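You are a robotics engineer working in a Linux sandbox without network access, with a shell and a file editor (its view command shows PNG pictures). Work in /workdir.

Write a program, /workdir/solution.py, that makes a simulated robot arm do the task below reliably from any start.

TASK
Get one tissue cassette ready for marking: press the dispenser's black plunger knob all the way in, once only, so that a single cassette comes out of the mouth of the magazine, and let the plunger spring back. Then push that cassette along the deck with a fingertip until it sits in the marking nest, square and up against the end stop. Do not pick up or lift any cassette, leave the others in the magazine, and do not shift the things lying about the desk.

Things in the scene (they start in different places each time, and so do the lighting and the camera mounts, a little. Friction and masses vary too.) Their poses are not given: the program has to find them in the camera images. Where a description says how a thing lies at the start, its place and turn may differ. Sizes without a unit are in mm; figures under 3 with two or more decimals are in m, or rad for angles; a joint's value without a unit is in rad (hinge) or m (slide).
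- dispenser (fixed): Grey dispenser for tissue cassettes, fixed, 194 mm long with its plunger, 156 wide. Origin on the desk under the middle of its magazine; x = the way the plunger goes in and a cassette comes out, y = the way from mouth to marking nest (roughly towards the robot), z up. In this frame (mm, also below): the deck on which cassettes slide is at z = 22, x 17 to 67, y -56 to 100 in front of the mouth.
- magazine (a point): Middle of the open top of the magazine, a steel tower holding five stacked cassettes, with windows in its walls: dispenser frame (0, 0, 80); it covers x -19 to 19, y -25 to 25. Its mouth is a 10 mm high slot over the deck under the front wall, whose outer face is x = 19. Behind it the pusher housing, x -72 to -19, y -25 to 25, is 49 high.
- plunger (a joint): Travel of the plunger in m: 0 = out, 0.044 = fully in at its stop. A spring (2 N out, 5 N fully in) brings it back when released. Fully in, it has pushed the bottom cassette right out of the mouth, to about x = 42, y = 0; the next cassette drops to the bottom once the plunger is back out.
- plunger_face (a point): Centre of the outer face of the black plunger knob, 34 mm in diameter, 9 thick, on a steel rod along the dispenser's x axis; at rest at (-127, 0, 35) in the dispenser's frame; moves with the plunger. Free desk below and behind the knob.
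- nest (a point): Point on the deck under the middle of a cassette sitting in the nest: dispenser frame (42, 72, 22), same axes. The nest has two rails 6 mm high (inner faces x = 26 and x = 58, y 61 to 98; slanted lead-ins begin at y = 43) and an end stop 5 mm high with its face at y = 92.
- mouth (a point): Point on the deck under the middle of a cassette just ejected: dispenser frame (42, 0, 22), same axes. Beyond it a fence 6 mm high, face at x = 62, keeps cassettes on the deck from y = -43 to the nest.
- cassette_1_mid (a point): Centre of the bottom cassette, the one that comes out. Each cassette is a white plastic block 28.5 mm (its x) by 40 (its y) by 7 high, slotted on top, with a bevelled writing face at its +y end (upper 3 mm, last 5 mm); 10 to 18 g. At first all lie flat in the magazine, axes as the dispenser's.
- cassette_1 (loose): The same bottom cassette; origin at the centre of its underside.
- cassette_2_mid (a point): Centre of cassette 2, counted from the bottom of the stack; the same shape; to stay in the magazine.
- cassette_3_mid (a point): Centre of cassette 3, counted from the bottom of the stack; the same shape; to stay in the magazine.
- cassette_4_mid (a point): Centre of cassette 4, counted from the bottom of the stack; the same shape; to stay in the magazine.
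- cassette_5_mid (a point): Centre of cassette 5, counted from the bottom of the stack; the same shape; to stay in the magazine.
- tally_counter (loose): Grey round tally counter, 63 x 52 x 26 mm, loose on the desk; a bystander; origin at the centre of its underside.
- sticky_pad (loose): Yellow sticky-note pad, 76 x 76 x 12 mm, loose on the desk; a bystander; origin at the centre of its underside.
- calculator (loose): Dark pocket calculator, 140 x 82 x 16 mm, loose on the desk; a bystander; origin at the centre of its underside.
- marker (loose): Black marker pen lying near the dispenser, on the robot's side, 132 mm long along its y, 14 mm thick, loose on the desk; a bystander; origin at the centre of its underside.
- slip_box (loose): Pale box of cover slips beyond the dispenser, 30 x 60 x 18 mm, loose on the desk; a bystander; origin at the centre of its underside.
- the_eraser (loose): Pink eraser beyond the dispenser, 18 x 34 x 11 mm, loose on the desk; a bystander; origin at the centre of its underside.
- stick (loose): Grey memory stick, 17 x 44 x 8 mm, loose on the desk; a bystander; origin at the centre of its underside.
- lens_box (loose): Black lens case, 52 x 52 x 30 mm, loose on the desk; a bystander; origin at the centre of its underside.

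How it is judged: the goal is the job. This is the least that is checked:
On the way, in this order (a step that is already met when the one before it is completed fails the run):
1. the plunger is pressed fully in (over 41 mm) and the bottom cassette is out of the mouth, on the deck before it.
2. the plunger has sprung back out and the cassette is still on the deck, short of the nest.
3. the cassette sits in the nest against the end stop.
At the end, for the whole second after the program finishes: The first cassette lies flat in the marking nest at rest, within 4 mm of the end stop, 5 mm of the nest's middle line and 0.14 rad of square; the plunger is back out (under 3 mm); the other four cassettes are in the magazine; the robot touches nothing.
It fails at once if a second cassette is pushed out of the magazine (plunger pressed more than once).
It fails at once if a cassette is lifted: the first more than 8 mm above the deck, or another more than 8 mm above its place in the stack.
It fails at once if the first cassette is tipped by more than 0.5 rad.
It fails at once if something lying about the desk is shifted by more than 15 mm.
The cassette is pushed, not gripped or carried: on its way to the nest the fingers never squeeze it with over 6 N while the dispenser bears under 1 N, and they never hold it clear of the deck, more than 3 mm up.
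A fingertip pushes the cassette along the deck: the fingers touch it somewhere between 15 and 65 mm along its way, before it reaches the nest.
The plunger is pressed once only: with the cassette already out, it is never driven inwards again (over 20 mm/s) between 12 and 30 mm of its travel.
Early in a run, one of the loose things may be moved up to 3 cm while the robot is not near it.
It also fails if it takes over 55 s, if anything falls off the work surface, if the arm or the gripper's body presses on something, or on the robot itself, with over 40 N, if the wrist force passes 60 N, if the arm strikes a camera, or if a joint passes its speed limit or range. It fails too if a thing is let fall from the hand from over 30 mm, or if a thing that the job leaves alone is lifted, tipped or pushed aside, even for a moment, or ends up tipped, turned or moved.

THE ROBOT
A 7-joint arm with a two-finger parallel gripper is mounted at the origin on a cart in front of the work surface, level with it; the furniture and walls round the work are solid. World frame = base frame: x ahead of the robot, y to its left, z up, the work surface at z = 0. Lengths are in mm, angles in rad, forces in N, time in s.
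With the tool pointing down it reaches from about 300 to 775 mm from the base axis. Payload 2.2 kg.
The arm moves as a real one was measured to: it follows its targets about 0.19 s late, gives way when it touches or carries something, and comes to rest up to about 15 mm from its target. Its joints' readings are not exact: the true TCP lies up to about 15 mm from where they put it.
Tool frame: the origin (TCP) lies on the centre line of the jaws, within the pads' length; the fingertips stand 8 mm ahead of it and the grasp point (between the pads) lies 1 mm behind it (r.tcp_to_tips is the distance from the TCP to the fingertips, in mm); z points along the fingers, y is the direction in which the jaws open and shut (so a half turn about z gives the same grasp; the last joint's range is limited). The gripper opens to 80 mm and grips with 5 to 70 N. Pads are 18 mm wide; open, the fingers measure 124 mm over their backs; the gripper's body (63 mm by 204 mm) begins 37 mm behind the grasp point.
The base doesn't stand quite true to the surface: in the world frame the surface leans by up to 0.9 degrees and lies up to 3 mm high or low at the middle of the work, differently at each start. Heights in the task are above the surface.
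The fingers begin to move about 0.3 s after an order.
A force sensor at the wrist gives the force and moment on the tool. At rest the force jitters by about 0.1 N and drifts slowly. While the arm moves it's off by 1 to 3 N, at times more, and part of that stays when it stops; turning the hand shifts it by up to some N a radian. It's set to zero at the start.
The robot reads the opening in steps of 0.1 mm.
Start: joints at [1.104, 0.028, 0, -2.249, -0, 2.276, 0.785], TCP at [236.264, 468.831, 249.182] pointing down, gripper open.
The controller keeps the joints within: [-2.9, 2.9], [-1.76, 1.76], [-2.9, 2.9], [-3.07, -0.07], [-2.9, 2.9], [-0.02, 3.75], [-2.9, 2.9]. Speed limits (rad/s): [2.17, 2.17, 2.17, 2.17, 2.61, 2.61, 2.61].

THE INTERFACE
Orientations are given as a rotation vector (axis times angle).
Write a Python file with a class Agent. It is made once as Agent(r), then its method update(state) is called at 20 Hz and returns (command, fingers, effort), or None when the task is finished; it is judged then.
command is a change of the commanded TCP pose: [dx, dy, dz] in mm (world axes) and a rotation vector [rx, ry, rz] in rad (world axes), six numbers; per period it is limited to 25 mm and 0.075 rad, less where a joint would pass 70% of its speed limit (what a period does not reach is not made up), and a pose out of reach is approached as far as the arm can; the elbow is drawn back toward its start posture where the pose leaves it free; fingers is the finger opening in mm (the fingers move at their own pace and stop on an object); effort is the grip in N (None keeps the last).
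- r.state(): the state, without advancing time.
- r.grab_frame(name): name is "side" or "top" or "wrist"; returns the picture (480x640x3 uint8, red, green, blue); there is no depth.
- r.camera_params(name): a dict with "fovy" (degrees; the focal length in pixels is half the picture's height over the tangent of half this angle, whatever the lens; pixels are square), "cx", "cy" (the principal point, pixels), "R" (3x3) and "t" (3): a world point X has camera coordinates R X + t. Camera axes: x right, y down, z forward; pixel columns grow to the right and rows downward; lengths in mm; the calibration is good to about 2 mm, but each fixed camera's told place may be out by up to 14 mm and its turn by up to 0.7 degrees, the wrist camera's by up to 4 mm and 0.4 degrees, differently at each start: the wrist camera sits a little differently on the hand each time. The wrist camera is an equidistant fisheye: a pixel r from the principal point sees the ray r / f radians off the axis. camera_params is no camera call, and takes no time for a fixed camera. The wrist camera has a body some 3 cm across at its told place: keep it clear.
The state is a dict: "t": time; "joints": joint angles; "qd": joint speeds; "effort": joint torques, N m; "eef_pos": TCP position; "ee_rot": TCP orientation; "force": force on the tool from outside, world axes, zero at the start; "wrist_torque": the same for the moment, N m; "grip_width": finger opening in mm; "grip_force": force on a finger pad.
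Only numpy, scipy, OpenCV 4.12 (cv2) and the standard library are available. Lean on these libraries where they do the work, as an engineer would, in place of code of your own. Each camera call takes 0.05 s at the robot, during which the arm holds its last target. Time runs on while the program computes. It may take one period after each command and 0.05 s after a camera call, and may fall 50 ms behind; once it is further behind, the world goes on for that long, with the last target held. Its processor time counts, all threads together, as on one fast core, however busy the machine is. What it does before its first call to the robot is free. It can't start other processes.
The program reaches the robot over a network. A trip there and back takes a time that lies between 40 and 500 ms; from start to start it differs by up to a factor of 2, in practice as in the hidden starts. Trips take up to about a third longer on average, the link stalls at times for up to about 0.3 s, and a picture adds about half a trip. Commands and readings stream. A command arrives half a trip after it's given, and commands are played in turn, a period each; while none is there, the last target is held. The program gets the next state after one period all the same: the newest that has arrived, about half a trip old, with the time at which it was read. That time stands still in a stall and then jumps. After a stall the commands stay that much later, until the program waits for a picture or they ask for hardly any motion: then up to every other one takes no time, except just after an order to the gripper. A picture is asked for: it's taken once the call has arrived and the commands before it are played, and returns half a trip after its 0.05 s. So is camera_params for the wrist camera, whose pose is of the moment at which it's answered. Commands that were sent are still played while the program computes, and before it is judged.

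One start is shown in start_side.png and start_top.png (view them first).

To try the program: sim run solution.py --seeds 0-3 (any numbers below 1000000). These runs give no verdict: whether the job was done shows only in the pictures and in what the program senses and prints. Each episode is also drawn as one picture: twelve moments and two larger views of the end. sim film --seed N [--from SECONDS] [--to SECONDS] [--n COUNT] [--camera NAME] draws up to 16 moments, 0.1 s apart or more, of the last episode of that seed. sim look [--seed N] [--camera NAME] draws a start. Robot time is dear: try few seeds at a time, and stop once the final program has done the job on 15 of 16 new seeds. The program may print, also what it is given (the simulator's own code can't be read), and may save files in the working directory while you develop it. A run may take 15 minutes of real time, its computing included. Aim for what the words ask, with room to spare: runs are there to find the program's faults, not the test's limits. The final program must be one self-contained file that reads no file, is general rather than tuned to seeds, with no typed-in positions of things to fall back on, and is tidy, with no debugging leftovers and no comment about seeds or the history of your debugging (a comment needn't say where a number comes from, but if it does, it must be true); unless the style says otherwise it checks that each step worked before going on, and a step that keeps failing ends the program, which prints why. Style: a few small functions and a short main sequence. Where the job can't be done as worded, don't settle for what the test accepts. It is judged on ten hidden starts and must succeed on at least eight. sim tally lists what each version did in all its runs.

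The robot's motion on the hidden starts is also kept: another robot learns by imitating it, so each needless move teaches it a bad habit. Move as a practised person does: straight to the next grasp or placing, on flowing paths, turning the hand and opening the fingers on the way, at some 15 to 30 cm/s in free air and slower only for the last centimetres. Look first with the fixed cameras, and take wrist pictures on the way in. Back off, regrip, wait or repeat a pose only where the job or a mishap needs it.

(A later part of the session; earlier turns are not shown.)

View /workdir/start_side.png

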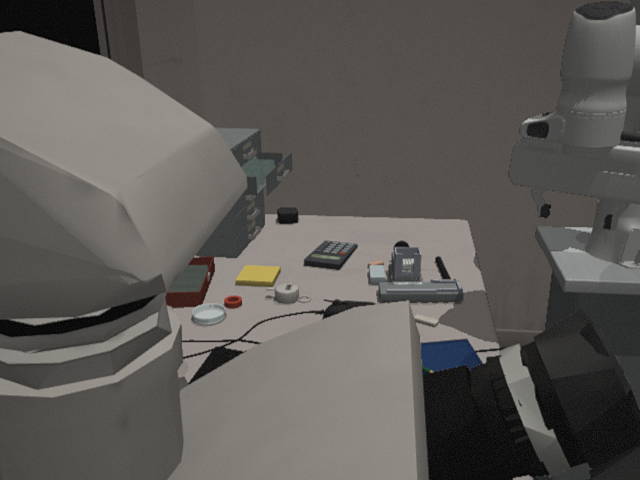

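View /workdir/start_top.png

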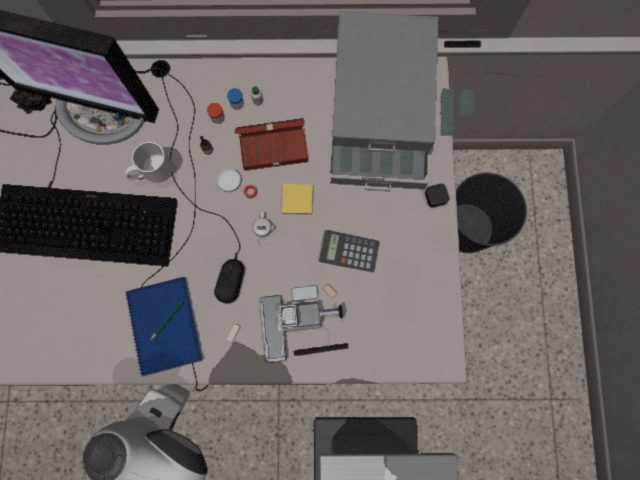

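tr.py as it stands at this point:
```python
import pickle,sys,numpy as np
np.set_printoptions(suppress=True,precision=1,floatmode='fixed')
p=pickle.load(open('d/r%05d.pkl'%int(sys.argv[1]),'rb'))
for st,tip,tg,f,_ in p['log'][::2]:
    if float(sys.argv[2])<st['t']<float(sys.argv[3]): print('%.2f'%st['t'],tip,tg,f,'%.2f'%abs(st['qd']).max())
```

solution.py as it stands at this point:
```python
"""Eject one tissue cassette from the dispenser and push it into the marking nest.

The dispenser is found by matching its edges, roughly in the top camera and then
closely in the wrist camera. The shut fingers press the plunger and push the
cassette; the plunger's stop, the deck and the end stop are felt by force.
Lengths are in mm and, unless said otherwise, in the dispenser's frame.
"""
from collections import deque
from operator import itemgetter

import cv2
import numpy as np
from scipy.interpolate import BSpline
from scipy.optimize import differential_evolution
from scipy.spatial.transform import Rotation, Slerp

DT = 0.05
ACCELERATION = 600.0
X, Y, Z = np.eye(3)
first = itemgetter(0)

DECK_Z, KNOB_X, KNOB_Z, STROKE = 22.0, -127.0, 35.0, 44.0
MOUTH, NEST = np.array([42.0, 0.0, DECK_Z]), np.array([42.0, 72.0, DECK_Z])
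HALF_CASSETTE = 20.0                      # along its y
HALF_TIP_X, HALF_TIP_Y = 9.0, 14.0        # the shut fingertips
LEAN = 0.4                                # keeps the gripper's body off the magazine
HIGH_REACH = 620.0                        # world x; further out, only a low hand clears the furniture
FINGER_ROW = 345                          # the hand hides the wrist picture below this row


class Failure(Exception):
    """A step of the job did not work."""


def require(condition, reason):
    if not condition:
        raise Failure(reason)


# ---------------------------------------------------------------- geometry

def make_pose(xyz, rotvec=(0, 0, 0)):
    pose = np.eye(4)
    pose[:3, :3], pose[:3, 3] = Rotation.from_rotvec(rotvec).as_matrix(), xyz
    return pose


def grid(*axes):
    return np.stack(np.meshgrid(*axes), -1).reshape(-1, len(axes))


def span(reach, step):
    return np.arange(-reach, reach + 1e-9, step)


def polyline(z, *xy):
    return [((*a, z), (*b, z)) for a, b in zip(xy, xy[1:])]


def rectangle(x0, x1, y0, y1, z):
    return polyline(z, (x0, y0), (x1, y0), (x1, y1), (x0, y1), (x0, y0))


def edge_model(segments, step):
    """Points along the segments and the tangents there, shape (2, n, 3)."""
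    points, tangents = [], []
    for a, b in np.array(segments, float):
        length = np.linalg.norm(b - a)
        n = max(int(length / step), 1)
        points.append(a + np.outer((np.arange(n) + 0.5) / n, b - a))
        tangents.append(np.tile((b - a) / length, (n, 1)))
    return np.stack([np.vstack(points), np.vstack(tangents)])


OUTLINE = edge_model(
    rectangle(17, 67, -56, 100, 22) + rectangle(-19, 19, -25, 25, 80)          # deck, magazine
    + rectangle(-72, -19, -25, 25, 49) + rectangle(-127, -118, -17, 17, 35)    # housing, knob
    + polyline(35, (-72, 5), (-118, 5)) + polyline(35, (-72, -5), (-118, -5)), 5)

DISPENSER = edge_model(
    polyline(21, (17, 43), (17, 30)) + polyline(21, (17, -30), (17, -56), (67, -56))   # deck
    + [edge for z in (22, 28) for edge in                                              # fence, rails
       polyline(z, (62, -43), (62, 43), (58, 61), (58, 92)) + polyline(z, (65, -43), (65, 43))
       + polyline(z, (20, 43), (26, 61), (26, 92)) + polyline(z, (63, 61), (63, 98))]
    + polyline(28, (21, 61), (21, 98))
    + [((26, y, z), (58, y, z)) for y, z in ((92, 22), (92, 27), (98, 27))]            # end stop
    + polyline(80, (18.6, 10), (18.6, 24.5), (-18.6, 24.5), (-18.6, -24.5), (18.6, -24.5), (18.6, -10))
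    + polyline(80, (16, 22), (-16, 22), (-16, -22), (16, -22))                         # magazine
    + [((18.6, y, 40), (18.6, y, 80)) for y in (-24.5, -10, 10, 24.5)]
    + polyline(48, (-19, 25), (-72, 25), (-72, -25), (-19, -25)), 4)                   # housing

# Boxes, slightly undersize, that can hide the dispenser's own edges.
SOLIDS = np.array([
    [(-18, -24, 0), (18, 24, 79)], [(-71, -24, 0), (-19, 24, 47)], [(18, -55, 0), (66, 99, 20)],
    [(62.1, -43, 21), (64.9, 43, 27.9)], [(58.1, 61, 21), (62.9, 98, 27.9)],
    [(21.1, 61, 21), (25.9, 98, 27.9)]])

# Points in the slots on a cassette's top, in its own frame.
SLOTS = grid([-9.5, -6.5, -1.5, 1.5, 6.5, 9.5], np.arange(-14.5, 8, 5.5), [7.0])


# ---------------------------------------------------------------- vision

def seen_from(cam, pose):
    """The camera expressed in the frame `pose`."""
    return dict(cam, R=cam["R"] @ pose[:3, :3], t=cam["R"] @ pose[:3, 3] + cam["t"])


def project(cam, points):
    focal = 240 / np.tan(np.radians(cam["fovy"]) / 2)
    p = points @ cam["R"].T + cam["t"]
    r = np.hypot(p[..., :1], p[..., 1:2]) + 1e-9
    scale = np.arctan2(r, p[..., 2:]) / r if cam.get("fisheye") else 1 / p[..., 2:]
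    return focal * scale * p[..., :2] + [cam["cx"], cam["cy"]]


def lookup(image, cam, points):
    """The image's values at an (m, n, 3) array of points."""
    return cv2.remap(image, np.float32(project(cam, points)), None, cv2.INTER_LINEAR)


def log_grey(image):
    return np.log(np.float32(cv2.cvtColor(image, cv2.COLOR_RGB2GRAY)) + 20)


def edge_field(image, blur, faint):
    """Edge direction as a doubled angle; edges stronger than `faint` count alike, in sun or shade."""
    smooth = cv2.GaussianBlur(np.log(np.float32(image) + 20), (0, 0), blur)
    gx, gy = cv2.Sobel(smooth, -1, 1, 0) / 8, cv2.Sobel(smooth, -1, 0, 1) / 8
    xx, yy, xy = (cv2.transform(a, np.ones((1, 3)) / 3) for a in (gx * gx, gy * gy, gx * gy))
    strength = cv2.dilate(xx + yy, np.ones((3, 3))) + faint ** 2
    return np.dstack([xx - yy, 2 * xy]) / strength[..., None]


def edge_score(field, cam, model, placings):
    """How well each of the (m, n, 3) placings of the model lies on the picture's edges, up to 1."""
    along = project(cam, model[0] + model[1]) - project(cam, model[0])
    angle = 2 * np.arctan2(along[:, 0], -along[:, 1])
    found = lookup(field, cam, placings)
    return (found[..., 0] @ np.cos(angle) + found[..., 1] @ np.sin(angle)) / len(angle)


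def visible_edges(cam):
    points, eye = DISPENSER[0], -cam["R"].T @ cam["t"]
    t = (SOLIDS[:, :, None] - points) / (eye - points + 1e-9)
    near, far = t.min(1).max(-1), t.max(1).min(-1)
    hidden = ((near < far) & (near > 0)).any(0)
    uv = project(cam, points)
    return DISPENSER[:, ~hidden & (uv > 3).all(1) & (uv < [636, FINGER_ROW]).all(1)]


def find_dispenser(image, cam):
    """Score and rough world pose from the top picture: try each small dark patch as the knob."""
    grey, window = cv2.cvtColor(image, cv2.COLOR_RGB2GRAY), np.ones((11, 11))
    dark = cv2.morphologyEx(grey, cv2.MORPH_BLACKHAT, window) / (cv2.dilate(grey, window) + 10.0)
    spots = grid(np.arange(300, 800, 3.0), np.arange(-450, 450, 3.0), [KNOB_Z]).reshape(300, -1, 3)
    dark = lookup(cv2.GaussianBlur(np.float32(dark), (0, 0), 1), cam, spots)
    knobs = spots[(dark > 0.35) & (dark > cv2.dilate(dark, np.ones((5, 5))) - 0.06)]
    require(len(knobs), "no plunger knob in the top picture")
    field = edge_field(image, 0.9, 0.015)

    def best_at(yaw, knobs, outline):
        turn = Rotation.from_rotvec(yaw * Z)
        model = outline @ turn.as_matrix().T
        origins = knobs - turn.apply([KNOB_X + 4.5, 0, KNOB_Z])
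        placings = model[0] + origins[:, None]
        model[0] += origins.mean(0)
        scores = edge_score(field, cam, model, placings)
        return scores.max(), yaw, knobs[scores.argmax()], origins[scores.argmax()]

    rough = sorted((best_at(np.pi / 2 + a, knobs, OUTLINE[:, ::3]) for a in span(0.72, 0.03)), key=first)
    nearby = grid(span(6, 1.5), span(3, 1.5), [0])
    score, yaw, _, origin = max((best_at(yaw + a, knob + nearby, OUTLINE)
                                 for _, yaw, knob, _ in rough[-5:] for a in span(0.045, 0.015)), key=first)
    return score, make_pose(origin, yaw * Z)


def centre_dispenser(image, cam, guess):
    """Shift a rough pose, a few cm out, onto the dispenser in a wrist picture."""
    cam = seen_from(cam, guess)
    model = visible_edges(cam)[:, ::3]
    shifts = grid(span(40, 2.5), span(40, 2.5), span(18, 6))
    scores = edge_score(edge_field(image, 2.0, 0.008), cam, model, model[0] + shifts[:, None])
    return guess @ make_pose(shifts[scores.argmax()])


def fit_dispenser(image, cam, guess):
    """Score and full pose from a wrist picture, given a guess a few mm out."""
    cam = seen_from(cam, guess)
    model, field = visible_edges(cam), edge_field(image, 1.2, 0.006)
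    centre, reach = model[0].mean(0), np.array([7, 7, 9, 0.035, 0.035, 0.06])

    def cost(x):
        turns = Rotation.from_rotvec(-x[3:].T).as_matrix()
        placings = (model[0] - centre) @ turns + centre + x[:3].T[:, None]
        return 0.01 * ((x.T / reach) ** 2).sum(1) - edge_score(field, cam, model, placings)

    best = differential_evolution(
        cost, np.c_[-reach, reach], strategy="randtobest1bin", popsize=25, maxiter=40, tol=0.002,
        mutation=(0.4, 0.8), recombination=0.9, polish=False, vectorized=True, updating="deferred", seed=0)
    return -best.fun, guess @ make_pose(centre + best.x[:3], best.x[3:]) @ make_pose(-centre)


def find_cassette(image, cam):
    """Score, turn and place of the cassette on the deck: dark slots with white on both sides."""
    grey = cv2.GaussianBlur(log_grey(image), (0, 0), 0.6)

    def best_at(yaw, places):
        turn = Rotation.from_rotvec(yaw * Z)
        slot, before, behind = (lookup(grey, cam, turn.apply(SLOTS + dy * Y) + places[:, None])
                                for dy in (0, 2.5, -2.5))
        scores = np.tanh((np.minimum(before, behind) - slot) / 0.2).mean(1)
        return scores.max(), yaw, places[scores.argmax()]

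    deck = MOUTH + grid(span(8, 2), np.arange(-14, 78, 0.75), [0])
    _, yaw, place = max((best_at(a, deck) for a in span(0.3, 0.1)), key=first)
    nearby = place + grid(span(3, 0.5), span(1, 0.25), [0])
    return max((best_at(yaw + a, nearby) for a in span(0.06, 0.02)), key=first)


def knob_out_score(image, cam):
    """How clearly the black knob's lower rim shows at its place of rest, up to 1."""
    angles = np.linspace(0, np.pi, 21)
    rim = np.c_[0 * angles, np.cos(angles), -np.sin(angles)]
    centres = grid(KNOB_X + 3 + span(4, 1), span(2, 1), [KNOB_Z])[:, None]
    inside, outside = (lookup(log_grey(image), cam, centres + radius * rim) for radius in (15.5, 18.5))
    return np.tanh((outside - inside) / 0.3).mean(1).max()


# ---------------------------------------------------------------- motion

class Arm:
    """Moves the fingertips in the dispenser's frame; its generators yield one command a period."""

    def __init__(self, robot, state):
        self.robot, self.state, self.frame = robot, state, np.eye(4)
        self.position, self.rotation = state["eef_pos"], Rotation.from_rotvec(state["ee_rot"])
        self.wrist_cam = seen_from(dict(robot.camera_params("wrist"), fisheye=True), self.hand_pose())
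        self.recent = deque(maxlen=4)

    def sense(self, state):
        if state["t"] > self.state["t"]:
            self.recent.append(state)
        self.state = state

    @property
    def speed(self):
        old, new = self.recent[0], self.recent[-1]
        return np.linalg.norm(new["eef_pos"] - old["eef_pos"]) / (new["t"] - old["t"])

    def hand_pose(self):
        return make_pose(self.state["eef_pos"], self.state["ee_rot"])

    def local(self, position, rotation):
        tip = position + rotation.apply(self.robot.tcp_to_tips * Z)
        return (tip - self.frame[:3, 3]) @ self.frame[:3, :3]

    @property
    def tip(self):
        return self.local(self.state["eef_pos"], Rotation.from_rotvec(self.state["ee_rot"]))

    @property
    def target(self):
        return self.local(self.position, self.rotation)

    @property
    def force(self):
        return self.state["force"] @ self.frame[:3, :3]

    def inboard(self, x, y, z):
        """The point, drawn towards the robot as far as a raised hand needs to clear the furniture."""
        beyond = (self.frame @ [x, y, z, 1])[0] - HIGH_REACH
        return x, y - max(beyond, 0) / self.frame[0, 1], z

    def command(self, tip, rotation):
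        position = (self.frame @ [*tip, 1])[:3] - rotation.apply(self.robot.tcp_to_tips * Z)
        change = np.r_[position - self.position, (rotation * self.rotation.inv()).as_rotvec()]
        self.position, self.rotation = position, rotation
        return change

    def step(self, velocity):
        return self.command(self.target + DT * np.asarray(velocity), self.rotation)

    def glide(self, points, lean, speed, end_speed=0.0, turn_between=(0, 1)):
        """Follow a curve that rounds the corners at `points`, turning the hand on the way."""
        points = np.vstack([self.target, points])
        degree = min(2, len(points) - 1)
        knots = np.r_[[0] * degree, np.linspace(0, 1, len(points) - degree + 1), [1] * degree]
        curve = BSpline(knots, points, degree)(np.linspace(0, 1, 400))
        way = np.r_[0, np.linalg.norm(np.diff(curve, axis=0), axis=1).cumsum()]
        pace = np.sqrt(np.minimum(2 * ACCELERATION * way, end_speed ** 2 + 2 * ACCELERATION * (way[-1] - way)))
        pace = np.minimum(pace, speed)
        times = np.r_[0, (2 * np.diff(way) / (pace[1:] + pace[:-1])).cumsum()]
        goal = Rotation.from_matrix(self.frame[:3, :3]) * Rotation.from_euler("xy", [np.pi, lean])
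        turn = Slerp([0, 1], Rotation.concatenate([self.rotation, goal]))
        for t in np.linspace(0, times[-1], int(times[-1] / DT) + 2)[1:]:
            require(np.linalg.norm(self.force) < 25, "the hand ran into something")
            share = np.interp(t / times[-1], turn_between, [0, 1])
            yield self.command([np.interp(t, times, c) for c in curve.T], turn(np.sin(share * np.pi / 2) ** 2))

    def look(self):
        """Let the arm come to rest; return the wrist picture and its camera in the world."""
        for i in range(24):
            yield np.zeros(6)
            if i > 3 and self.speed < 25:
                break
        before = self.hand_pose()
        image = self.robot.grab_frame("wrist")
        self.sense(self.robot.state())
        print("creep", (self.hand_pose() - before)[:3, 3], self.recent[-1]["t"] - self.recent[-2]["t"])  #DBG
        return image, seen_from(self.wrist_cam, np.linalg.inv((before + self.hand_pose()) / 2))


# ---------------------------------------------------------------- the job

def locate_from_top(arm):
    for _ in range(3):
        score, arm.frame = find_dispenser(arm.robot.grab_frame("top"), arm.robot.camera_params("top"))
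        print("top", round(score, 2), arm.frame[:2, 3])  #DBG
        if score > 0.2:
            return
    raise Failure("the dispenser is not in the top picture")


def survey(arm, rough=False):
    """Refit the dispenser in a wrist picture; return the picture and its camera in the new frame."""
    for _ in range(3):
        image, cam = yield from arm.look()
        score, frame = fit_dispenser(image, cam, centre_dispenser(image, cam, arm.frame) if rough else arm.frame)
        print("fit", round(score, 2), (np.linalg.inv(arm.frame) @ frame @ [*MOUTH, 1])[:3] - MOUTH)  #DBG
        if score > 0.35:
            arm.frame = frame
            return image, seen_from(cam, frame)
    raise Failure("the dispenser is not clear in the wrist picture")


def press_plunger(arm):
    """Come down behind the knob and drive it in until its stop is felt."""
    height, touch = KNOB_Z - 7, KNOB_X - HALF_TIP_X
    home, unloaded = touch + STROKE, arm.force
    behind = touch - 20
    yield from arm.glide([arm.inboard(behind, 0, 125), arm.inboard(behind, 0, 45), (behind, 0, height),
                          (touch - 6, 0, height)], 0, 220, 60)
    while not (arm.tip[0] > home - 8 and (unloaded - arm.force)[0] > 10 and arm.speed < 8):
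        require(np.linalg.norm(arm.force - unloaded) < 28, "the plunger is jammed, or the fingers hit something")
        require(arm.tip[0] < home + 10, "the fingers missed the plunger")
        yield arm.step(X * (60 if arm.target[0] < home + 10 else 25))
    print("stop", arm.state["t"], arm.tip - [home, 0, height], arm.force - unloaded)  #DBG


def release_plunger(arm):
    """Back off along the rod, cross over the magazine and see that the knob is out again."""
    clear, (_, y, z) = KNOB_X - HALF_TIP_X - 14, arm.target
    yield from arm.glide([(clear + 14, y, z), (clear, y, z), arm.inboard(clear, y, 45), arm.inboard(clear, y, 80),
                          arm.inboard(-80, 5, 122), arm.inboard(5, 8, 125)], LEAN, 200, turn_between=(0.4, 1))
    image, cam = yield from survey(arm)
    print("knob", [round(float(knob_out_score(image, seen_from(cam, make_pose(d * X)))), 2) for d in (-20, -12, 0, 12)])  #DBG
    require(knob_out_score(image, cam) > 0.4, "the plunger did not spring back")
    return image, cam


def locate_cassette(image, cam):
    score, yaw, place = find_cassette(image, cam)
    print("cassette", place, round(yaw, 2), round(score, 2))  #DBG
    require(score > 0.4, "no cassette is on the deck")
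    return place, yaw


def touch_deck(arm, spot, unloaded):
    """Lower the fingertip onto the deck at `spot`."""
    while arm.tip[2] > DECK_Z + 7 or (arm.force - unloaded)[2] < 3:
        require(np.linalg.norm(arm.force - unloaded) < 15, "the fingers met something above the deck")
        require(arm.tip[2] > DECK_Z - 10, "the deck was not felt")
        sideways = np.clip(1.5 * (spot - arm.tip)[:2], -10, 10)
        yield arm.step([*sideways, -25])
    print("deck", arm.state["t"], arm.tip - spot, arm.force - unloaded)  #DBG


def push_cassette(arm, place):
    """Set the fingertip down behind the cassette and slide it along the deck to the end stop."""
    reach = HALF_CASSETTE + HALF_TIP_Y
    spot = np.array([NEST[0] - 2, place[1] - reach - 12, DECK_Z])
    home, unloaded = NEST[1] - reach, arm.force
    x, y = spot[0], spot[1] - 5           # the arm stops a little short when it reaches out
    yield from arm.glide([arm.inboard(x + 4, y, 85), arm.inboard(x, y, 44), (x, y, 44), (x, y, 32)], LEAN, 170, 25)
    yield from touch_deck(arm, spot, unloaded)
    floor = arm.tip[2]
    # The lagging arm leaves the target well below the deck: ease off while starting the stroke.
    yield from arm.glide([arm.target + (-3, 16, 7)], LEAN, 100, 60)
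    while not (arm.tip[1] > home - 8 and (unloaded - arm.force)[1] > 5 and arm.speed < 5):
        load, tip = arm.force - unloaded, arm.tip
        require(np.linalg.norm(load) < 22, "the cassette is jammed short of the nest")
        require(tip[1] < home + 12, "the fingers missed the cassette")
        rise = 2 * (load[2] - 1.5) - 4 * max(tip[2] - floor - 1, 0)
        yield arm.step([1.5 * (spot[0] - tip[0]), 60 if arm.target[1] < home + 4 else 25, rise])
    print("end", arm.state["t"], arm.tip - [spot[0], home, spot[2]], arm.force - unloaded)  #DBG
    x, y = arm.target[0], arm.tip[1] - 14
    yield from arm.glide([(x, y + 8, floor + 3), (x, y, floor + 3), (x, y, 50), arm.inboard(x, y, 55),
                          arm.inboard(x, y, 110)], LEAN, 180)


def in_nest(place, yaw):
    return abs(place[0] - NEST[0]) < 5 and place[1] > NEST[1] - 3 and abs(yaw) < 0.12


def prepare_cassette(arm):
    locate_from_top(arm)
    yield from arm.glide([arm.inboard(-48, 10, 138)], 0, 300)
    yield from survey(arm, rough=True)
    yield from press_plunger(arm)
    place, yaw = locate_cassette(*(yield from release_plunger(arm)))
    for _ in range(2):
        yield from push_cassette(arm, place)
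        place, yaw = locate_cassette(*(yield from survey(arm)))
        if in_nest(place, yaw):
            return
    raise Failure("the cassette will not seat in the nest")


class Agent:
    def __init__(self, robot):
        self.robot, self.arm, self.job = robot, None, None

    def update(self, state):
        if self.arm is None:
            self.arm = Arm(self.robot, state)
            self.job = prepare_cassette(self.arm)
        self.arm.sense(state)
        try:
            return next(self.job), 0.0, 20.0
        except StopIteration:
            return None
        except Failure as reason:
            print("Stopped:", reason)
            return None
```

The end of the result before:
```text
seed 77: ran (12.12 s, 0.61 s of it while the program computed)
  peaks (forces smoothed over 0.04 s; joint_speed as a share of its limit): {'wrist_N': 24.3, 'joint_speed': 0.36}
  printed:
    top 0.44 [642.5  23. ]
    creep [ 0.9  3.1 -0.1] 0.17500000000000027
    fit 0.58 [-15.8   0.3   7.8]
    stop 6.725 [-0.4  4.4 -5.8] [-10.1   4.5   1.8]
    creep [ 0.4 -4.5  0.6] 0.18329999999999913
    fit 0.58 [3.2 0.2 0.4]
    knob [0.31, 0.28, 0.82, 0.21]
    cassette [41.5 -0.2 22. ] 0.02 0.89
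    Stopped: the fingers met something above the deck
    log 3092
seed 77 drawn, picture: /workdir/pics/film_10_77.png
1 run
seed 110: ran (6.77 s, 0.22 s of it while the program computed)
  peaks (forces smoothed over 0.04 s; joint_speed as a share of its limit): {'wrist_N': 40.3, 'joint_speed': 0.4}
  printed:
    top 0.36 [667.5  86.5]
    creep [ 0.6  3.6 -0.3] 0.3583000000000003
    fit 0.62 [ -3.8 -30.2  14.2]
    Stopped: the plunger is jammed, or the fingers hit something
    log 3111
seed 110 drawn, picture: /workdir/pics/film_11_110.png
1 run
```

```bash
cd /workdir; python3 tr.py 3092 8.7 20; echo; python3 tr.py 3111 2 15; sim film --seed 77 --from 10 --to 12.1 --n 4 --camera side;  sim film --seed 110 --from 4.2 --to 6.7 --n 4 --camera side; python3 -c "
import pickle
for n in (3092,3111):
  p=pickle.load(open('d/r%05d.pkl'%n,'rb')); print(p['log'][-1][4].round(2), p['log'][-1][0])"
```

```text
8.72 [ 10.8  21.6 118.2] [  5.0  19.6 125.0] [ 2.5  0.6 -0.8] 0.24
8.82 [ 14.6  22.2 119.5] [  5.0  19.6 125.0] [ 1.5  0.1 -0.9] 0.06
8.92 [  3.7  22.0 119.3] [  0.3  20.7 123.0] [ 0.8  0.0 -0.2] 0.04
9.38 [  3.4  22.0 119.3] [  4.5  21.1 119.2] [ 0.7  0.2 -0.1] 0.00
9.49 [  3.4  22.0 119.3] [ 12.8  21.8 111.5] [ 0.8 -0.0 -0.3] 0.00
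9.59 [  3.4  22.0 119.3] [ 24.0  22.7 100.0] [ 0.7  0.1 -0.1] 0.01
9.68 [  4.8  22.4 118.5] [34.2 23.6 86.9] [0.3 0.0 0.1] 0.06
9.79 [ 10.2  24.5 113.8] [41.3 24.2 72.1] [0.1 0.0 0.1] 0.16
9.89 [ 19.5  27.3 105.2] [41.2 22.2 56.0] [-0.5  0.5  0.2] 0.22
9.99 [30.5 30.4 93.2] [40.3  9.0 46.7] [ 0.1  0.0 -0.6] 0.29
10.08 [39.0 32.4 80.1] [40.0 -7.3 44.1] [ 1.6  1.0 -0.0] 0.34
10.19 [43.3 31.3 63.8] [ 40.0 -23.9  43.7] [ 1.8  1.1 -1.6] 0.41
10.29 [43.4 23.1 52.5] [ 40.0 -39.6  41.6] [ 1.1  0.9 -1.3] 0.51
10.39 [43.0  7.2 46.8] [ 40.0 -49.3  36.8] [ 1.4 -0.1 -1.7] 0.66
10.48 [41.3 -9.2 45.5] [ 40.0 -51.3  32.0] [ 1.2  0.8 -0.4] 0.74
10.58 [ 39.1 -26.3  45.4] [ 40.1 -52.3  29.5] [ 1.0 -0.2  0.8] 0.71
10.68 [ 38.5 -29.7  38.1] [ 40.3 -53.3  27.0] [ 0.1  2.3 -1.9] 0.36

2.02 [161.7 240.7 190.8] [ 58.9 143.0 163.0] [ 1.0 -0.8  0.5] 0.90
2.12 [139.0 224.1 185.6] [ 37.3 123.7 158.0] [ 1.0 -0.8  1.0] 0.93
2.22 [117.4 206.6 180.8] [ 15.7 104.4 152.9] [-0.1 -0.9  0.5] 0.93
2.32 [ 96.4 188.4 176.3] [ -5.1  85.8 148.0] [ 1.0 -0.4  0.8] 0.91
2.42 [ 75.4 169.8 171.8] [-22.1  70.7 144.1] [ 1.3 -0.4 -0.8] 0.88
2.50 [ 57.9 154.0 167.9] [-34.8  59.3 141.1] [ 0.7 -1.0 -0.1] 0.84
2.62 [ 32.8 131.4 162.3] [-43.2  51.8 139.1] [ 1.9 -1.3  0.1] 0.78
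2.70 [ 14.4 115.0 158.2] [-47.2  48.2 138.2] [ 0.2 -0.3  0.2] 0.72
2.82 [-10.9  92.8 152.2] [-48.0  47.5 138.0] [ 1.1 -1.2 -0.7] 0.58
2.92 [-28.8  77.1 147.1] [-48.0  47.5 138.0] [ 0.9 -2.4 -1.0] 0.45
3.01 [-40.8  66.0 142.9] [-48.0  47.5 138.0] [ 0.9 -1.9 -0.6] 0.38
3.12 [-49.3  56.9 139.1] [-48.0  47.5 138.0] [ 0.8 -2.1 -0.2] 0.25
3.22 [-52.1  52.1 137.0] [-48.0  47.5 138.0] [ 0.7 -1.6 -0.4] 0.13
3.31 [-51.5  50.2 136.2] [-48.0  47.5 138.0] [ 1.0 -1.1 -0.1] 0.09
3.92 [-38.9  78.7 125.4] [-42.9  77.3 127.6] [ 1.4 -0.7 -0.1] 0.01
4.01 [-38.9  78.7 125.4] [-51.5  77.5 127.3] [ 1.4 -0.9 -0.3] 0.00
4.12 [-38.8  78.7 125.4] [-65.9  78.0 126.5] [ 1.8 -0.9 -0.3] 0.02
4.22 [-39.9  78.7 125.2] [-85.8  78.6 124.6] [ 2.3 -0.7 -0.4] 0.08
4.31 [-44.5  78.6 125.1] [-107.0   79.3  121.2] [ 2.6 -0.8  0.2] 0.15
4.41 [-55.7  78.5 125.2] [-127.8   80.0  115.4] [ 2.6 -0.8 -0.3] 0.26
4.51 [-73.6  78.8 125.1] [-146.5   80.8  104.9] [ 3.1 -0.7 -0.4] 0.35
4.60 [-94.2  80.1 123.8] [-156.0   81.6   86.2] [ 2.1 -1.3  1.6] 0.40
4.72 [-121.5   83.7  119.5] [-156.0   78.9   64.9] [ 1.8 -1.1  0.1] 0.41
4.81 [-140.9   86.2  113.0] [-156.0   66.6   47.5] [ 0.8 -1.6 -0.4] 0.38
4.92 [-156.7   88.3   98.9] [-156.0   47.4   38.0] [ 0.0 -1.1  0.7] 0.34
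5.02 [-161.1   88.5   80.1] [-155.4   26.5   33.4] [-0.3  0.2 -0.1] 0.46
5.12 [-158.9   82.6   60.9] [-152.3    9.7   30.0] [ 1.3 -0.0 -1.4] 0.57
5.22 [-155.4   67.9   46.8] [-145.5    0.8   28.2] [ 1.6 -0.1 -1.2] 0.75
5.32 [-153.0   46.6   38.8] [-139.0   -0.0   28.0] [ 1.6 -1.4 -0.9] 0.87
picture: /workdir/pics/part_1_77.png
picture: /workdir/pics/part_2_110.png
[[ 7.0000e-02 -1.0000e+00 -1.0000e-02  6.4167e+02]
 [ 1.0000e+00  7.0000e-02  1.0000e-02  1.0270e+01]
 [-1.0000e-02 -1.0000e-02  1.0000e+00  8.6300e+00]
 [ 0.0000e+00  0.0000e+00  0.0000e+00  1.0000e+00]] {'t': 10.7333, 'joints': array([ 0.3108468 ,  0.83425248, -0.18503409, -1.57307875, -0.34432615,
        2.26541545, -0.27918944]), 'qd': array([-1.02877464e-03,  1.38460907e-01,  2.66001155e-02,  8.52987490e-02,
       -1.44579259e-02, -2.89873595e-03,  4.57389784e-05]), 'effort': array([ -1.73915856, -50.55130373,  -4.63541058,  25.23266365,
         1.09074755,   2.10707635,  -0.36675899]), 'eef_pos': array([674.69799991,  50.5074456 ,  50.35645551]), 'ee_rot': array([ 2.08419825,  1.90808262, -0.42657144]), 'force': array([-21.37173606,   0.50625683,   3.98823556]), 'wrist_torque': array([ 0.42571423,  1.12572908, -0.91810084]), 'grip_force': 0.0, 'grip_width': 0.46799999999999997}
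[[-3.0000e-02 -1.0000e+00 -3.0000e-02  6.9948e+02]
 [ 1.0000e+00 -3.0000e-02 -2.0000e-02  8.3200e+01]
 [ 2.0000e-02 -3.0000e-02  1.0000e+00  1.3360e+01]
 [ 0.0000e+00  0.0000e+00  0.0000e+00  1.0000e+00]] {'t': 5.3667, 'joints': array([-0.0113393 ,  0.73758403, -0.10290491, -1.73732942,  0.12943504,
        2.49315335, -1.00947909]), 'qd': array([-0.02466329,  0.21299958,  0.03426307,  0.28549607, -0.02907405,
       -0.7596945 ,  0.14101533]), 'effort': array([ -1.13728045, -46.68858808,  -0.45856368,  25.83653671,
         0.33703003,   2.39597513,   0.08735212]), 'eef_pos': array([665.20646572, -70.42225528,  53.28535875]), 'ee_rot': array([2.17266461, 2.24988558, 0.0352818 ]), 'force': array([-107.31540886,    6.2660157 ,   33.23641722]), 'wrist_torque': array([ 0.43848008,  5.44146516, -0.77175952]), 'grip_force': 0.0, 'grip_width': 0.46799999999999997}
```

```bash
cd /workdir; cat > ct.py <<'E'
import pickle,numpy as np
from scipy.spatial.transform import Rotation as Ro
np.set_printoptions(suppress=True,precision=1)
for n in (2990,3092,3111):
  L=pickle.load(open('d/r%05d.pkl'%n,'rb'))['log']; print(n)
  for st,tip,*_ in L:
    F=st['force']
    if np.linalg.norm(F)>10.5:
      R=Ro.from_rotvec(st['ee_rot']).as_matrix(); f=F@R; m=st['wrist_torque']@R*1000
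      r0=np.cross(f,m)/(f@f); k=np.argmax(abs(f)); yy=9 if k==0 else (102*-np.sign(f[1])); r=r0+f*(yy-r0[k])/f[k]
      print(round(st['t'],2),tip,st['eef_pos'],'F',F,'tool r',r)
E
python3 ct.py
```

View /workdir/pics/part_2_110.png

View /workdir/pics/part_1_77.png

```text
2990
6.67 [-93.3   4.6  22.1] [629.2 -84.4  39.1] F [-5.7 -9.5  1.7] tool r [  9.    6.8 204.7]
6.72 [-93.3   4.6  22.1] [629.2 -84.4  39.2] F [ -5.7 -10.    1.9] tool r [  9.    5.9 205.7]
6.77 [-93.3   4.6  22.1] [629.2 -84.4  39.2] F [ -5.7 -10.7   1.7] tool r [  9.    5.3 202.7]
6.82 [-93.2   4.6  22.1] [629.2 -84.3  39.2] F [ -5.9 -10.9   1.4] tool r [  9.    5.2 205. ]
6.87 [-93.3   4.6  22.1] [629.2 -84.3  39.2] F [ -5.9 -10.8   1.6] tool r [  9.    6.2 204.8]
6.92 [-93.3   4.6  22.1] [629.1 -84.4  39.2] F [ -5.7 -10.6   1.7] tool r [  9.    6.  200.2]
6.97 [-93.3   4.6  22.2] [629.1 -84.4  39.2] F [-5.6 -9.9  2. ] tool r [  9.    6.3 205.4]
9.85 [ 29.4  -5.5 104.2] [649.   39.1 119.7] F [-13.4   0.4   2. ] tool r [-12.6 102.  156. ]
9.91 [33.4 -5.4 97.4] [649.4  43.1 112.8] F [-15.7  -0.4   3.6] tool r [ -0.8 102.  146.7]
9.96 [36.4 -5.6 91.3] [649.9  46.1 106.7] F [-19.5   0.5   3.2] tool r [-13.6 102.  142.2]
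10.01 [38.8 -5.8 85. ] [650.5  48.4 100.4] F [-23.6   1.5   3.2] tool r [-16.7 102.  134.9]
10.06 [40.7 -6.1 78.6] [651.1  50.3  94. ] F [-27.5   2.6   5. ] tool r [-18.8 102.  132.5]
10.11 [42.2 -6.6 72.1] [651.7  51.7  87.4] F [-30.1   4.1   6.1] tool r [-22.5 102.  127.8]
10.25 [ 44.9 -20.4  55.5] [665.8  53.1  70.9] F [-18.1   3.8   1.1] tool r [-22.7 102.  118.5]
3092
6.67 [-92.4   4.4  22.1] [629.1 -84.5  36.1] F [-5.4 -8.9  1.5] tool r [  9.    2.8 201.6]
6.72 [-92.4   4.4  22.2] [629.1 -84.5  36.1] F [-5.6 -9.2  1.6] tool r [  9.    4.2 204.3]
6.77 [-92.4   4.4  22.2] [629.1 -84.4  36.1] F [-5.4 -9.7  1.6] tool r [  9.    2.1 205.5]
6.83 [-92.3   4.4  22.2] [629.1 -84.4  36.1] F [ -5.6 -10.2   1.6] tool r [  9.    2.6 205.4]
6.88 [-92.3   4.4  22.2] [629.1 -84.4  36.1] F [ -5.8 -10.8   1.5] tool r [  9.    2.8 202. ]
6.92 [-92.3   4.4  22.2] [629.1 -84.4  36.1] F [ -5.7 -10.2   1.5] tool r [  9.    2.9 208.8]
6.97 [-92.4   4.4  22.2] [629.1 -84.4  36.1] F [ -5.5 -10.    1.8] tool r [  9.    3.  206.1]
7.03 [-92.4   4.5  22.2] [629.1 -84.4  36.1] F [-5.3 -9.6  1.6] tool r [  9.    3.2 205.9]
10.73 [ 39.1 -30.3  34.5] [674.7  50.5  50.4] F [-21.4   0.5   4. ] tool r [  0.  102.   79.4]
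3111
5.37 [-151.9   37.4   36. ] [665.2 -70.4  53.3] F [-107.3    6.3   33.2] tool r [-16.5 102.   85.9]
```

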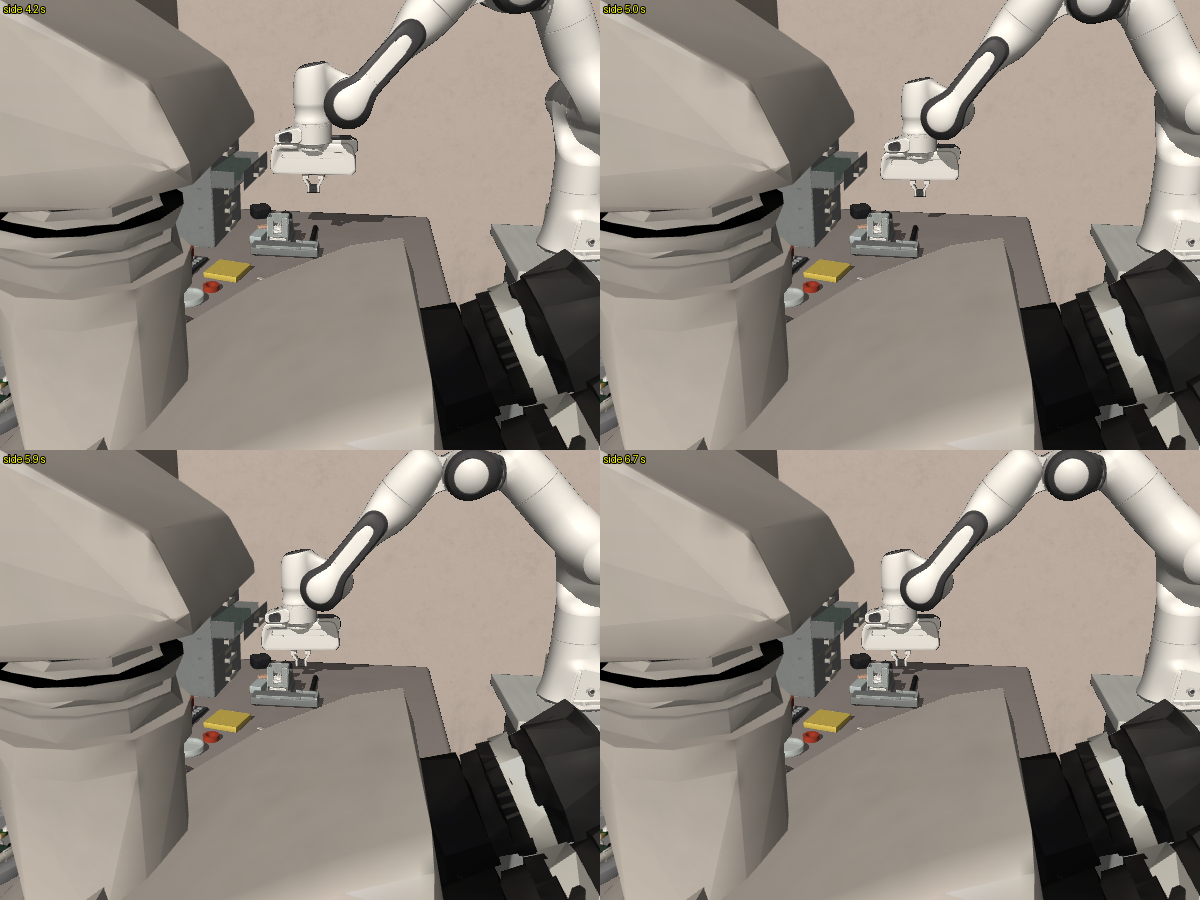

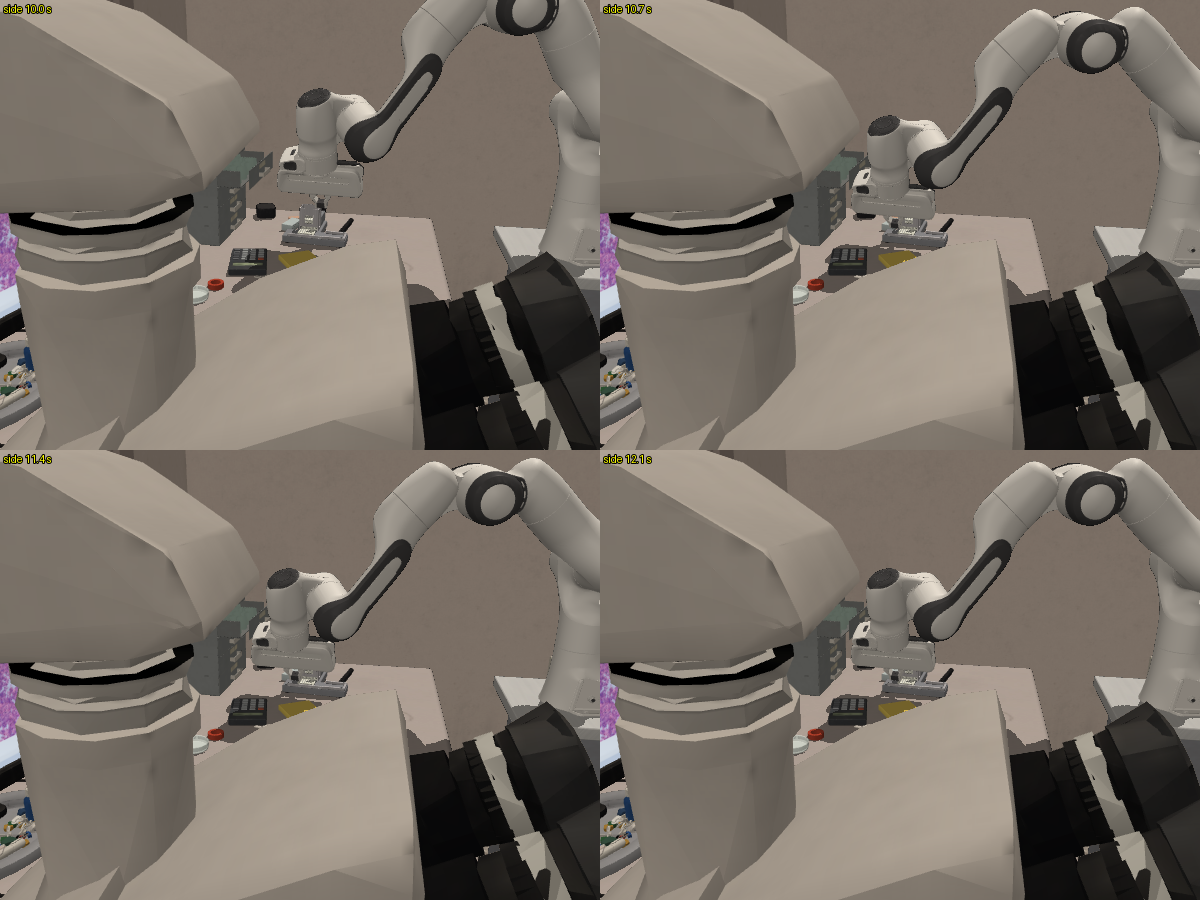

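```bash
cd /workdir; python3 - <<'E'
s=open('solution.py').read()
def rep(a,b):
    global s
    assert s.count(a)==1,a
    s=s.replace(a,b)
def between(a,b,new):
    global s
    i=s.index(a); j=s.index(b,i); s=s[:i]+new+s[j:]
rep("# world x; further out, only a low hand clears the furniture","# world x within which a raised hand clears the furniture")
rep('''    def inboard(self, x, y, z):
        """The point, drawn towards the robot as far as a raised hand needs to clear the furniture."""
        beyond = (self.frame @ [x, y, z, 1])[0] - HIGH_REACH
        return x, y - max(beyond, 0) / self.frame[0, 1], z
''','''    def overreach(self, point):
        return max((self.frame @ [*point, 1])[0] - HIGH_REACH, 0)

    def inboard(self, x, y, z):
        """The point, drawn towards the robot as far as a raised hand needs to clear the furniture."""
        return x, y - self.overreach((x, y, z)) / self.frame[0, 1], z
''')
rep('''"""Follow a curve that rounds the corners at `points`, turning the hand on the way."""''',
'''"""Follow a curve that rounds the corners at `points`, turning the hand on the way.

        The hand ends with its jaws along y, leaning by the two angles `lean` towards +x and +y.
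        """''')
rep('[np.pi, lean]','[np.pi - lean[1], lean[0]]')
rep('< 25, "the hand ran','< 30, "the hand ran')
rep("height)], 0, 220, 60)","height)], UPRIGHT, 220, 60)")
rep("138)], 0, 300)","138)], UPRIGHT, 300)")
rep("125)], LEAN, 200","125)], (LEAN, 0), 200")
rep("LEAN = 0.4 ","UPRIGHT = (0.0, 0.0)\nLEAN = 0.4 ")
rep("arm.tip[2] > DECK_Z + 7","arm.tip[2] > spot[2] + 7")
rep("arm.tip[2] > DECK_Z - 10","arm.tip[2] > spot[2] - 10")
between("    spot = np.array([NEST[0] - 2","    yield from touch_deck",'''    spot = np.array([NEST[0] - 2, place[1] - reach - 9, DECK_Z])
    # Far out, the hand also leans towards the robot, which draws its top away from the furniture.
    lean = LEAN, np.clip((arm.overreach(spot) - 20) / 170, 0, 0.24)
    spot[2] += HALF_TIP_Y * np.sin(lean[1])
    home, unloaded = NEST[1] - reach, arm.force
    x, y, z = spot - 6 * Y                # the arm stops a little short when it reaches out
    yield from arm.glide([arm.inboard(x + 4, y, 85), arm.inboard(x, y, z + 20), (x, y, z + 20), (x, y, z + 10)],
                         lean, 170, 25, turn_between=(0, 0.6))
''')
rep("(-3, 16, 7)], LEAN,","(-3, 16, 7)], lean,")
rep("110)], LEAN,","110)], lean,")
open('solution.py','w').write(s)
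E
cat solution.py wrap.txt > dev.py; sim run dev.py --seeds 77;  sim run dev.py --seeds 123
```

```text
seed 77: ran (17.2 s, 0.67 s of it while the program computed)
  peaks (forces smoothed over 0.04 s; joint_speed as a share of its limit): {'wrist_N': 17.32, 'joint_speed': 0.36}
  printed:
    top 0.44 [642.5  23. ]
    creep [ 0.9  3.1 -0.1] 0.17500000000000027
    fit 0.58 [-15.8   0.3   7.8]
    stop 6.725 [-0.4  4.4 -5.8] [-10.1   4.5   1.8]
    creep [ 0.4 -4.5  0.6] 0.18329999999999913
    fit 0.58 [3.2 0.2 0.4]
    knob [0.31, 0.28, 0.82, 0.21]
    cassette [41.5 -0.2 22. ] 0.02 0.89
    deck 11.2167 [-0.3 -4.  -0.4] [-0.8  2.6  4.2]
    end 14.0167 [ 0.7 -1.5  5.8] [  0.4 -13.8   2. ]
    creep [-1.8  0.1 -2. ] 0.21659999999999968
    fit 0.65 [1.8 0.9 0.4]
    cassette [40.5 70.8 22. ] 0.0 0.93
    log 3220
seed 77 drawn, picture: /workdir/pics/film_12_77.png
1 run
seed 123: ran (17.76 s, 0.59 s of it while the program computed)
  peaks (forces smoothed over 0.04 s; joint_speed as a share of its limit): {'wrist_N': 17.38, 'joint_speed': 0.35}
  printed:
    top 0.37 [642.   55.3]
    creep [ 1.   3.9 -0.1] 0.25
    fit 0.59 [-15.4   2.8  13. ]
    stop 6.825 [-0.4  5.5 -4.5] [-10.9   0.3  -1.6]
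    creep [ 1.  -5.1 -0.8] 0.32500000000000107
    fit 0.52 [ 5.2  1.3 -0.8]
    knob [0.17, 0.33, 0.8, 0.16]
    cassette [42.  -0.2 22. ] 0.0 0.97
    deck 11.6833 [-0.5 -4.8 -0.1] [-1.1  2.6  6.2]
    end 14.4667 [ 0.9 -1.7  6.4] [  0.4 -14.2   2.8]
    creep [-2.1 -0.  -2.2] 0.2583000000000002
    fit 0.52 [-1.7 -0.5  1.6]
    cassette [43. 71. 22.] 0.0 0.97
    log 3239
seed 123 drawn, picture: /workdir/pics/film_13_123.png
1 run
```

```bash
cd /workdir; python3 tr.py 3220 9.7 15.5; sim film --seed 77 --from 11 --to 15 --n 9 --camera wrist
```

```text
9.72 [ 12.9  19.6 114.4] [41.8 24.3 70.3] [-0.0  0.1  1.0] 0.55
9.82 [ 24.1  20.2 104.1] [40.9 20.4 54.4] [ 0.0  0.5 -0.1] 0.68
9.92 [35.8 22.6 89.7] [40.2  5.6 46.9] [ 0.4  0.7 -0.1] 0.69
10.02 [44.0 25.5 73.2] [ 40.0 -11.3  45.3] [ 1.4  1.0 -1.6] 0.59
10.12 [46.4 25.6 57.4] [ 40.0 -28.2  44.7] [ 1.8  2.9 -1.4] 0.36
10.22 [44.1 18.9 47.7] [ 40.0 -42.3  42.1] [ 0.8  1.8 -1.7] 0.41
10.32 [42.3  3.4 45.8] [ 40.0 -48.9  37.3] [ 1.6  1.6 -0.5] 0.56
10.42 [ 40.7 -15.5  47.1] [ 40.0 -49.8  34.1] [ 1.0 -0.2 -1.0] 0.58
10.52 [ 38.6 -31.1  47.1] [ 40.1 -50.8  31.6] [ 1.2 -0.1  1.1] 0.49
10.62 [ 37.8 -40.8  43.6] [ 40.4 -51.4  29.1] [ 0.3 -0.5  0.4] 0.29
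10.72 [ 37.9 -44.7  38.1] [ 40.7 -51.3  26.6] [ 0.1  0.3 -0.8] 0.18
10.82 [ 38.8 -46.0  33.1] [ 40.9 -51.0  24.1] [ 1.3  0.7 -1.0] 0.12
10.92 [ 39.3 -46.7  29.7] [ 41.1 -50.5  21.6] [ 0.8  0.9 -0.5] 0.07
11.00 [ 39.5 -47.1  28.0] [ 41.1 -49.9  19.1] [ 0.6  0.8 -0.7] 0.05
11.11 [ 39.6 -47.2  26.2] [ 41.2 -49.3  16.6] [ 0.9  0.3 -0.5] 0.04
11.22 [ 39.7 -47.2  24.9] [ 41.1 -48.5  15.6] [0.0 2.6 4.0] 0.02
11.32 [ 39.7 -47.2  24.9] [ 40.3 -44.0  17.6] [-0.3  3.2  4.3] 0.01
11.42 [ 39.7 -47.2  24.8] [ 38.8 -36.1  21.0] [-0.5  3.0  5.4] 0.01
11.52 [ 39.7 -47.2  24.8] [ 38.2 -30.0  22.7] [-0.7  2.7  5.3] 0.00
11.61 [ 39.6 -47.0  24.7] [ 38.3 -24.0  23.6] [0.5 1.8 6.0] 0.01
11.71 [ 39.6 -46.7  24.9] [ 38.3 -18.0  24.1] [ 0.7 -2.8  2.7] 0.06
11.81 [ 39.7 -45.3  24.9] [ 38.4 -12.0  24.4] [ 0.7 -3.5  2.9] 0.12
11.91 [ 39.7 -41.8  24.9] [38.4 -6.0 24.8] [ 0.9 -3.5  2.8] 0.20
12.01 [ 39.8 -36.4  24.9] [38.5 -0.0 25.0] [ 0.5 -2.8  2.3] 0.24
12.12 [ 40.0 -29.7  24.9] [38.5  6.0 25.2] [ 0.3 -2.2  2.3] 0.25
12.22 [ 40.2 -23.3  24.8] [38.4 12.0 25.4] [ 0.7 -2.3  2.1] 0.25
12.32 [ 40.4 -16.9  24.8] [38.4 18.0 25.7] [ 1.1 -2.3  2.9] 0.25
12.41 [ 40.6 -11.0  24.8] [38.3 24.0 25.9] [ 1.1 -2.1  2.5] 0.24
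12.52 [40.7 -4.2 24.8] [38.2 30.0 26.0] [ 1.2 -2.7  2.3] 0.24
12.62 [40.8  2.0 24.8] [38.1 36.0 26.1] [ 0.7 -2.1  1.8] 0.23
12.70 [40.8  7.1 24.8] [38.0 42.0 26.3] [ 0.4 -1.8  2.5] 0.23
12.82 [40.6 14.4 24.8] [37.9 46.2 26.5] [ 0.9 -2.0  2.5] 0.23
12.91 [40.5 20.0 24.8] [37.8 48.7 26.8] [ 1.2 -1.9  2.7] 0.22
13.02 [40.4 26.7 24.8] [37.7 51.2 26.9] [ 0.6 -1.6  1.9] 0.22
13.11 [40.3 32.1 24.8] [37.7 53.7 27.0] [ 0.6 -1.5  1.4] 0.18
13.22 [40.4 35.0 25.7] [37.6 56.2 26.7] [ 0.9 -5.3 -0.2] 0.07
13.31 [40.3 35.2 26.5] [37.6 58.7 26.2] [ 1.3 -6.1 -0.1] 0.06
13.41 [40.4 35.3 27.1] [37.5 61.2 25.6] [ 1.0 -7.3  0.7] 0.06
13.52 [40.5 35.5 27.8] [37.5 63.7 24.9] [ 1.2 -8.6  1.0] 0.05
13.61 [40.5 35.7 28.5] [37.4 66.2 23.8] [ 1.3 -9.5  1.0] 0.05
13.72 [40.6 35.9 29.5] [37.3 68.7 22.4] [  1.3 -10.7   1.2] 0.06
13.80 [40.6 36.2 30.1] [37.2 71.2 20.9] [  1.3 -11.4   1.4] 0.05
13.92 [40.6 36.4 30.8] [37.1 73.7 19.0] [  1.0 -12.7   1.5] 0.06
14.02 [40.7 36.5 31.1] [37.1 74.2 18.2] [  1.2 -13.8   1.8] 0.07
14.12 [40.8 36.7 31.3] [37.1 68.5 19.5] [  1.1 -15.2   2.3] 0.07
14.22 [40.8 36.8 31.6] [37.1 57.0 22.0] [  1.3 -16.3   2.7] 0.07
14.32 [40.8 36.8 31.8] [37.1 40.3 25.5] [  1.1 -15.6   2.6] 0.01
14.41 [40.9 36.7 31.9] [37.1 23.7 30.2] [  1.2 -13.9   2.3] 0.00
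14.52 [40.8 36.3 32.1] [37.1 22.7 47.9] [ 1.5 -7.2  1.1] 0.02
14.61 [40.3 35.7 32.2] [37.1 23.7 65.7] [ 1.8 -0.9  0.1] 0.23
14.70 [39.5 33.8 32.1] [37.1 23.7 83.5] [ 0.8  1.4 -1.6] 0.29
14.82 [37.6 27.2 36.9] [37.1 23.7 98.2] [ 1.0  1.0 -1.7] 0.22
14.92 [36.2 22.2 46.8] [ 37.1  23.6 107.0] [ 0.4  0.6 -1.9] 0.26
15.02 [36.3 19.1 61.9] [ 37.1  23.6 110.0] [ 1.2  0.5 -1.5] 0.35
15.11 [37.1 16.5 78.6] [ 37.1  23.6 110.0] [ 1.6  0.9 -0.1] 0.37
15.21 [38.0 14.5 95.1] [ 37.1  23.6 110.0] [1.4 0.6 0.1] 0.30
15.31 [ 38.5  14.4 105.6] [ 37.1  23.6 110.0] [1.2 0.5 0.2] 0.17
15.42 [ 38.6  15.7 109.3] [ 37.1  23.6 110.0] [ 0.9  0.6 -0.2] 0.05
picture: /workdir/pics/part_3_77.png
```

View /workdir/pics/part_3_77.png

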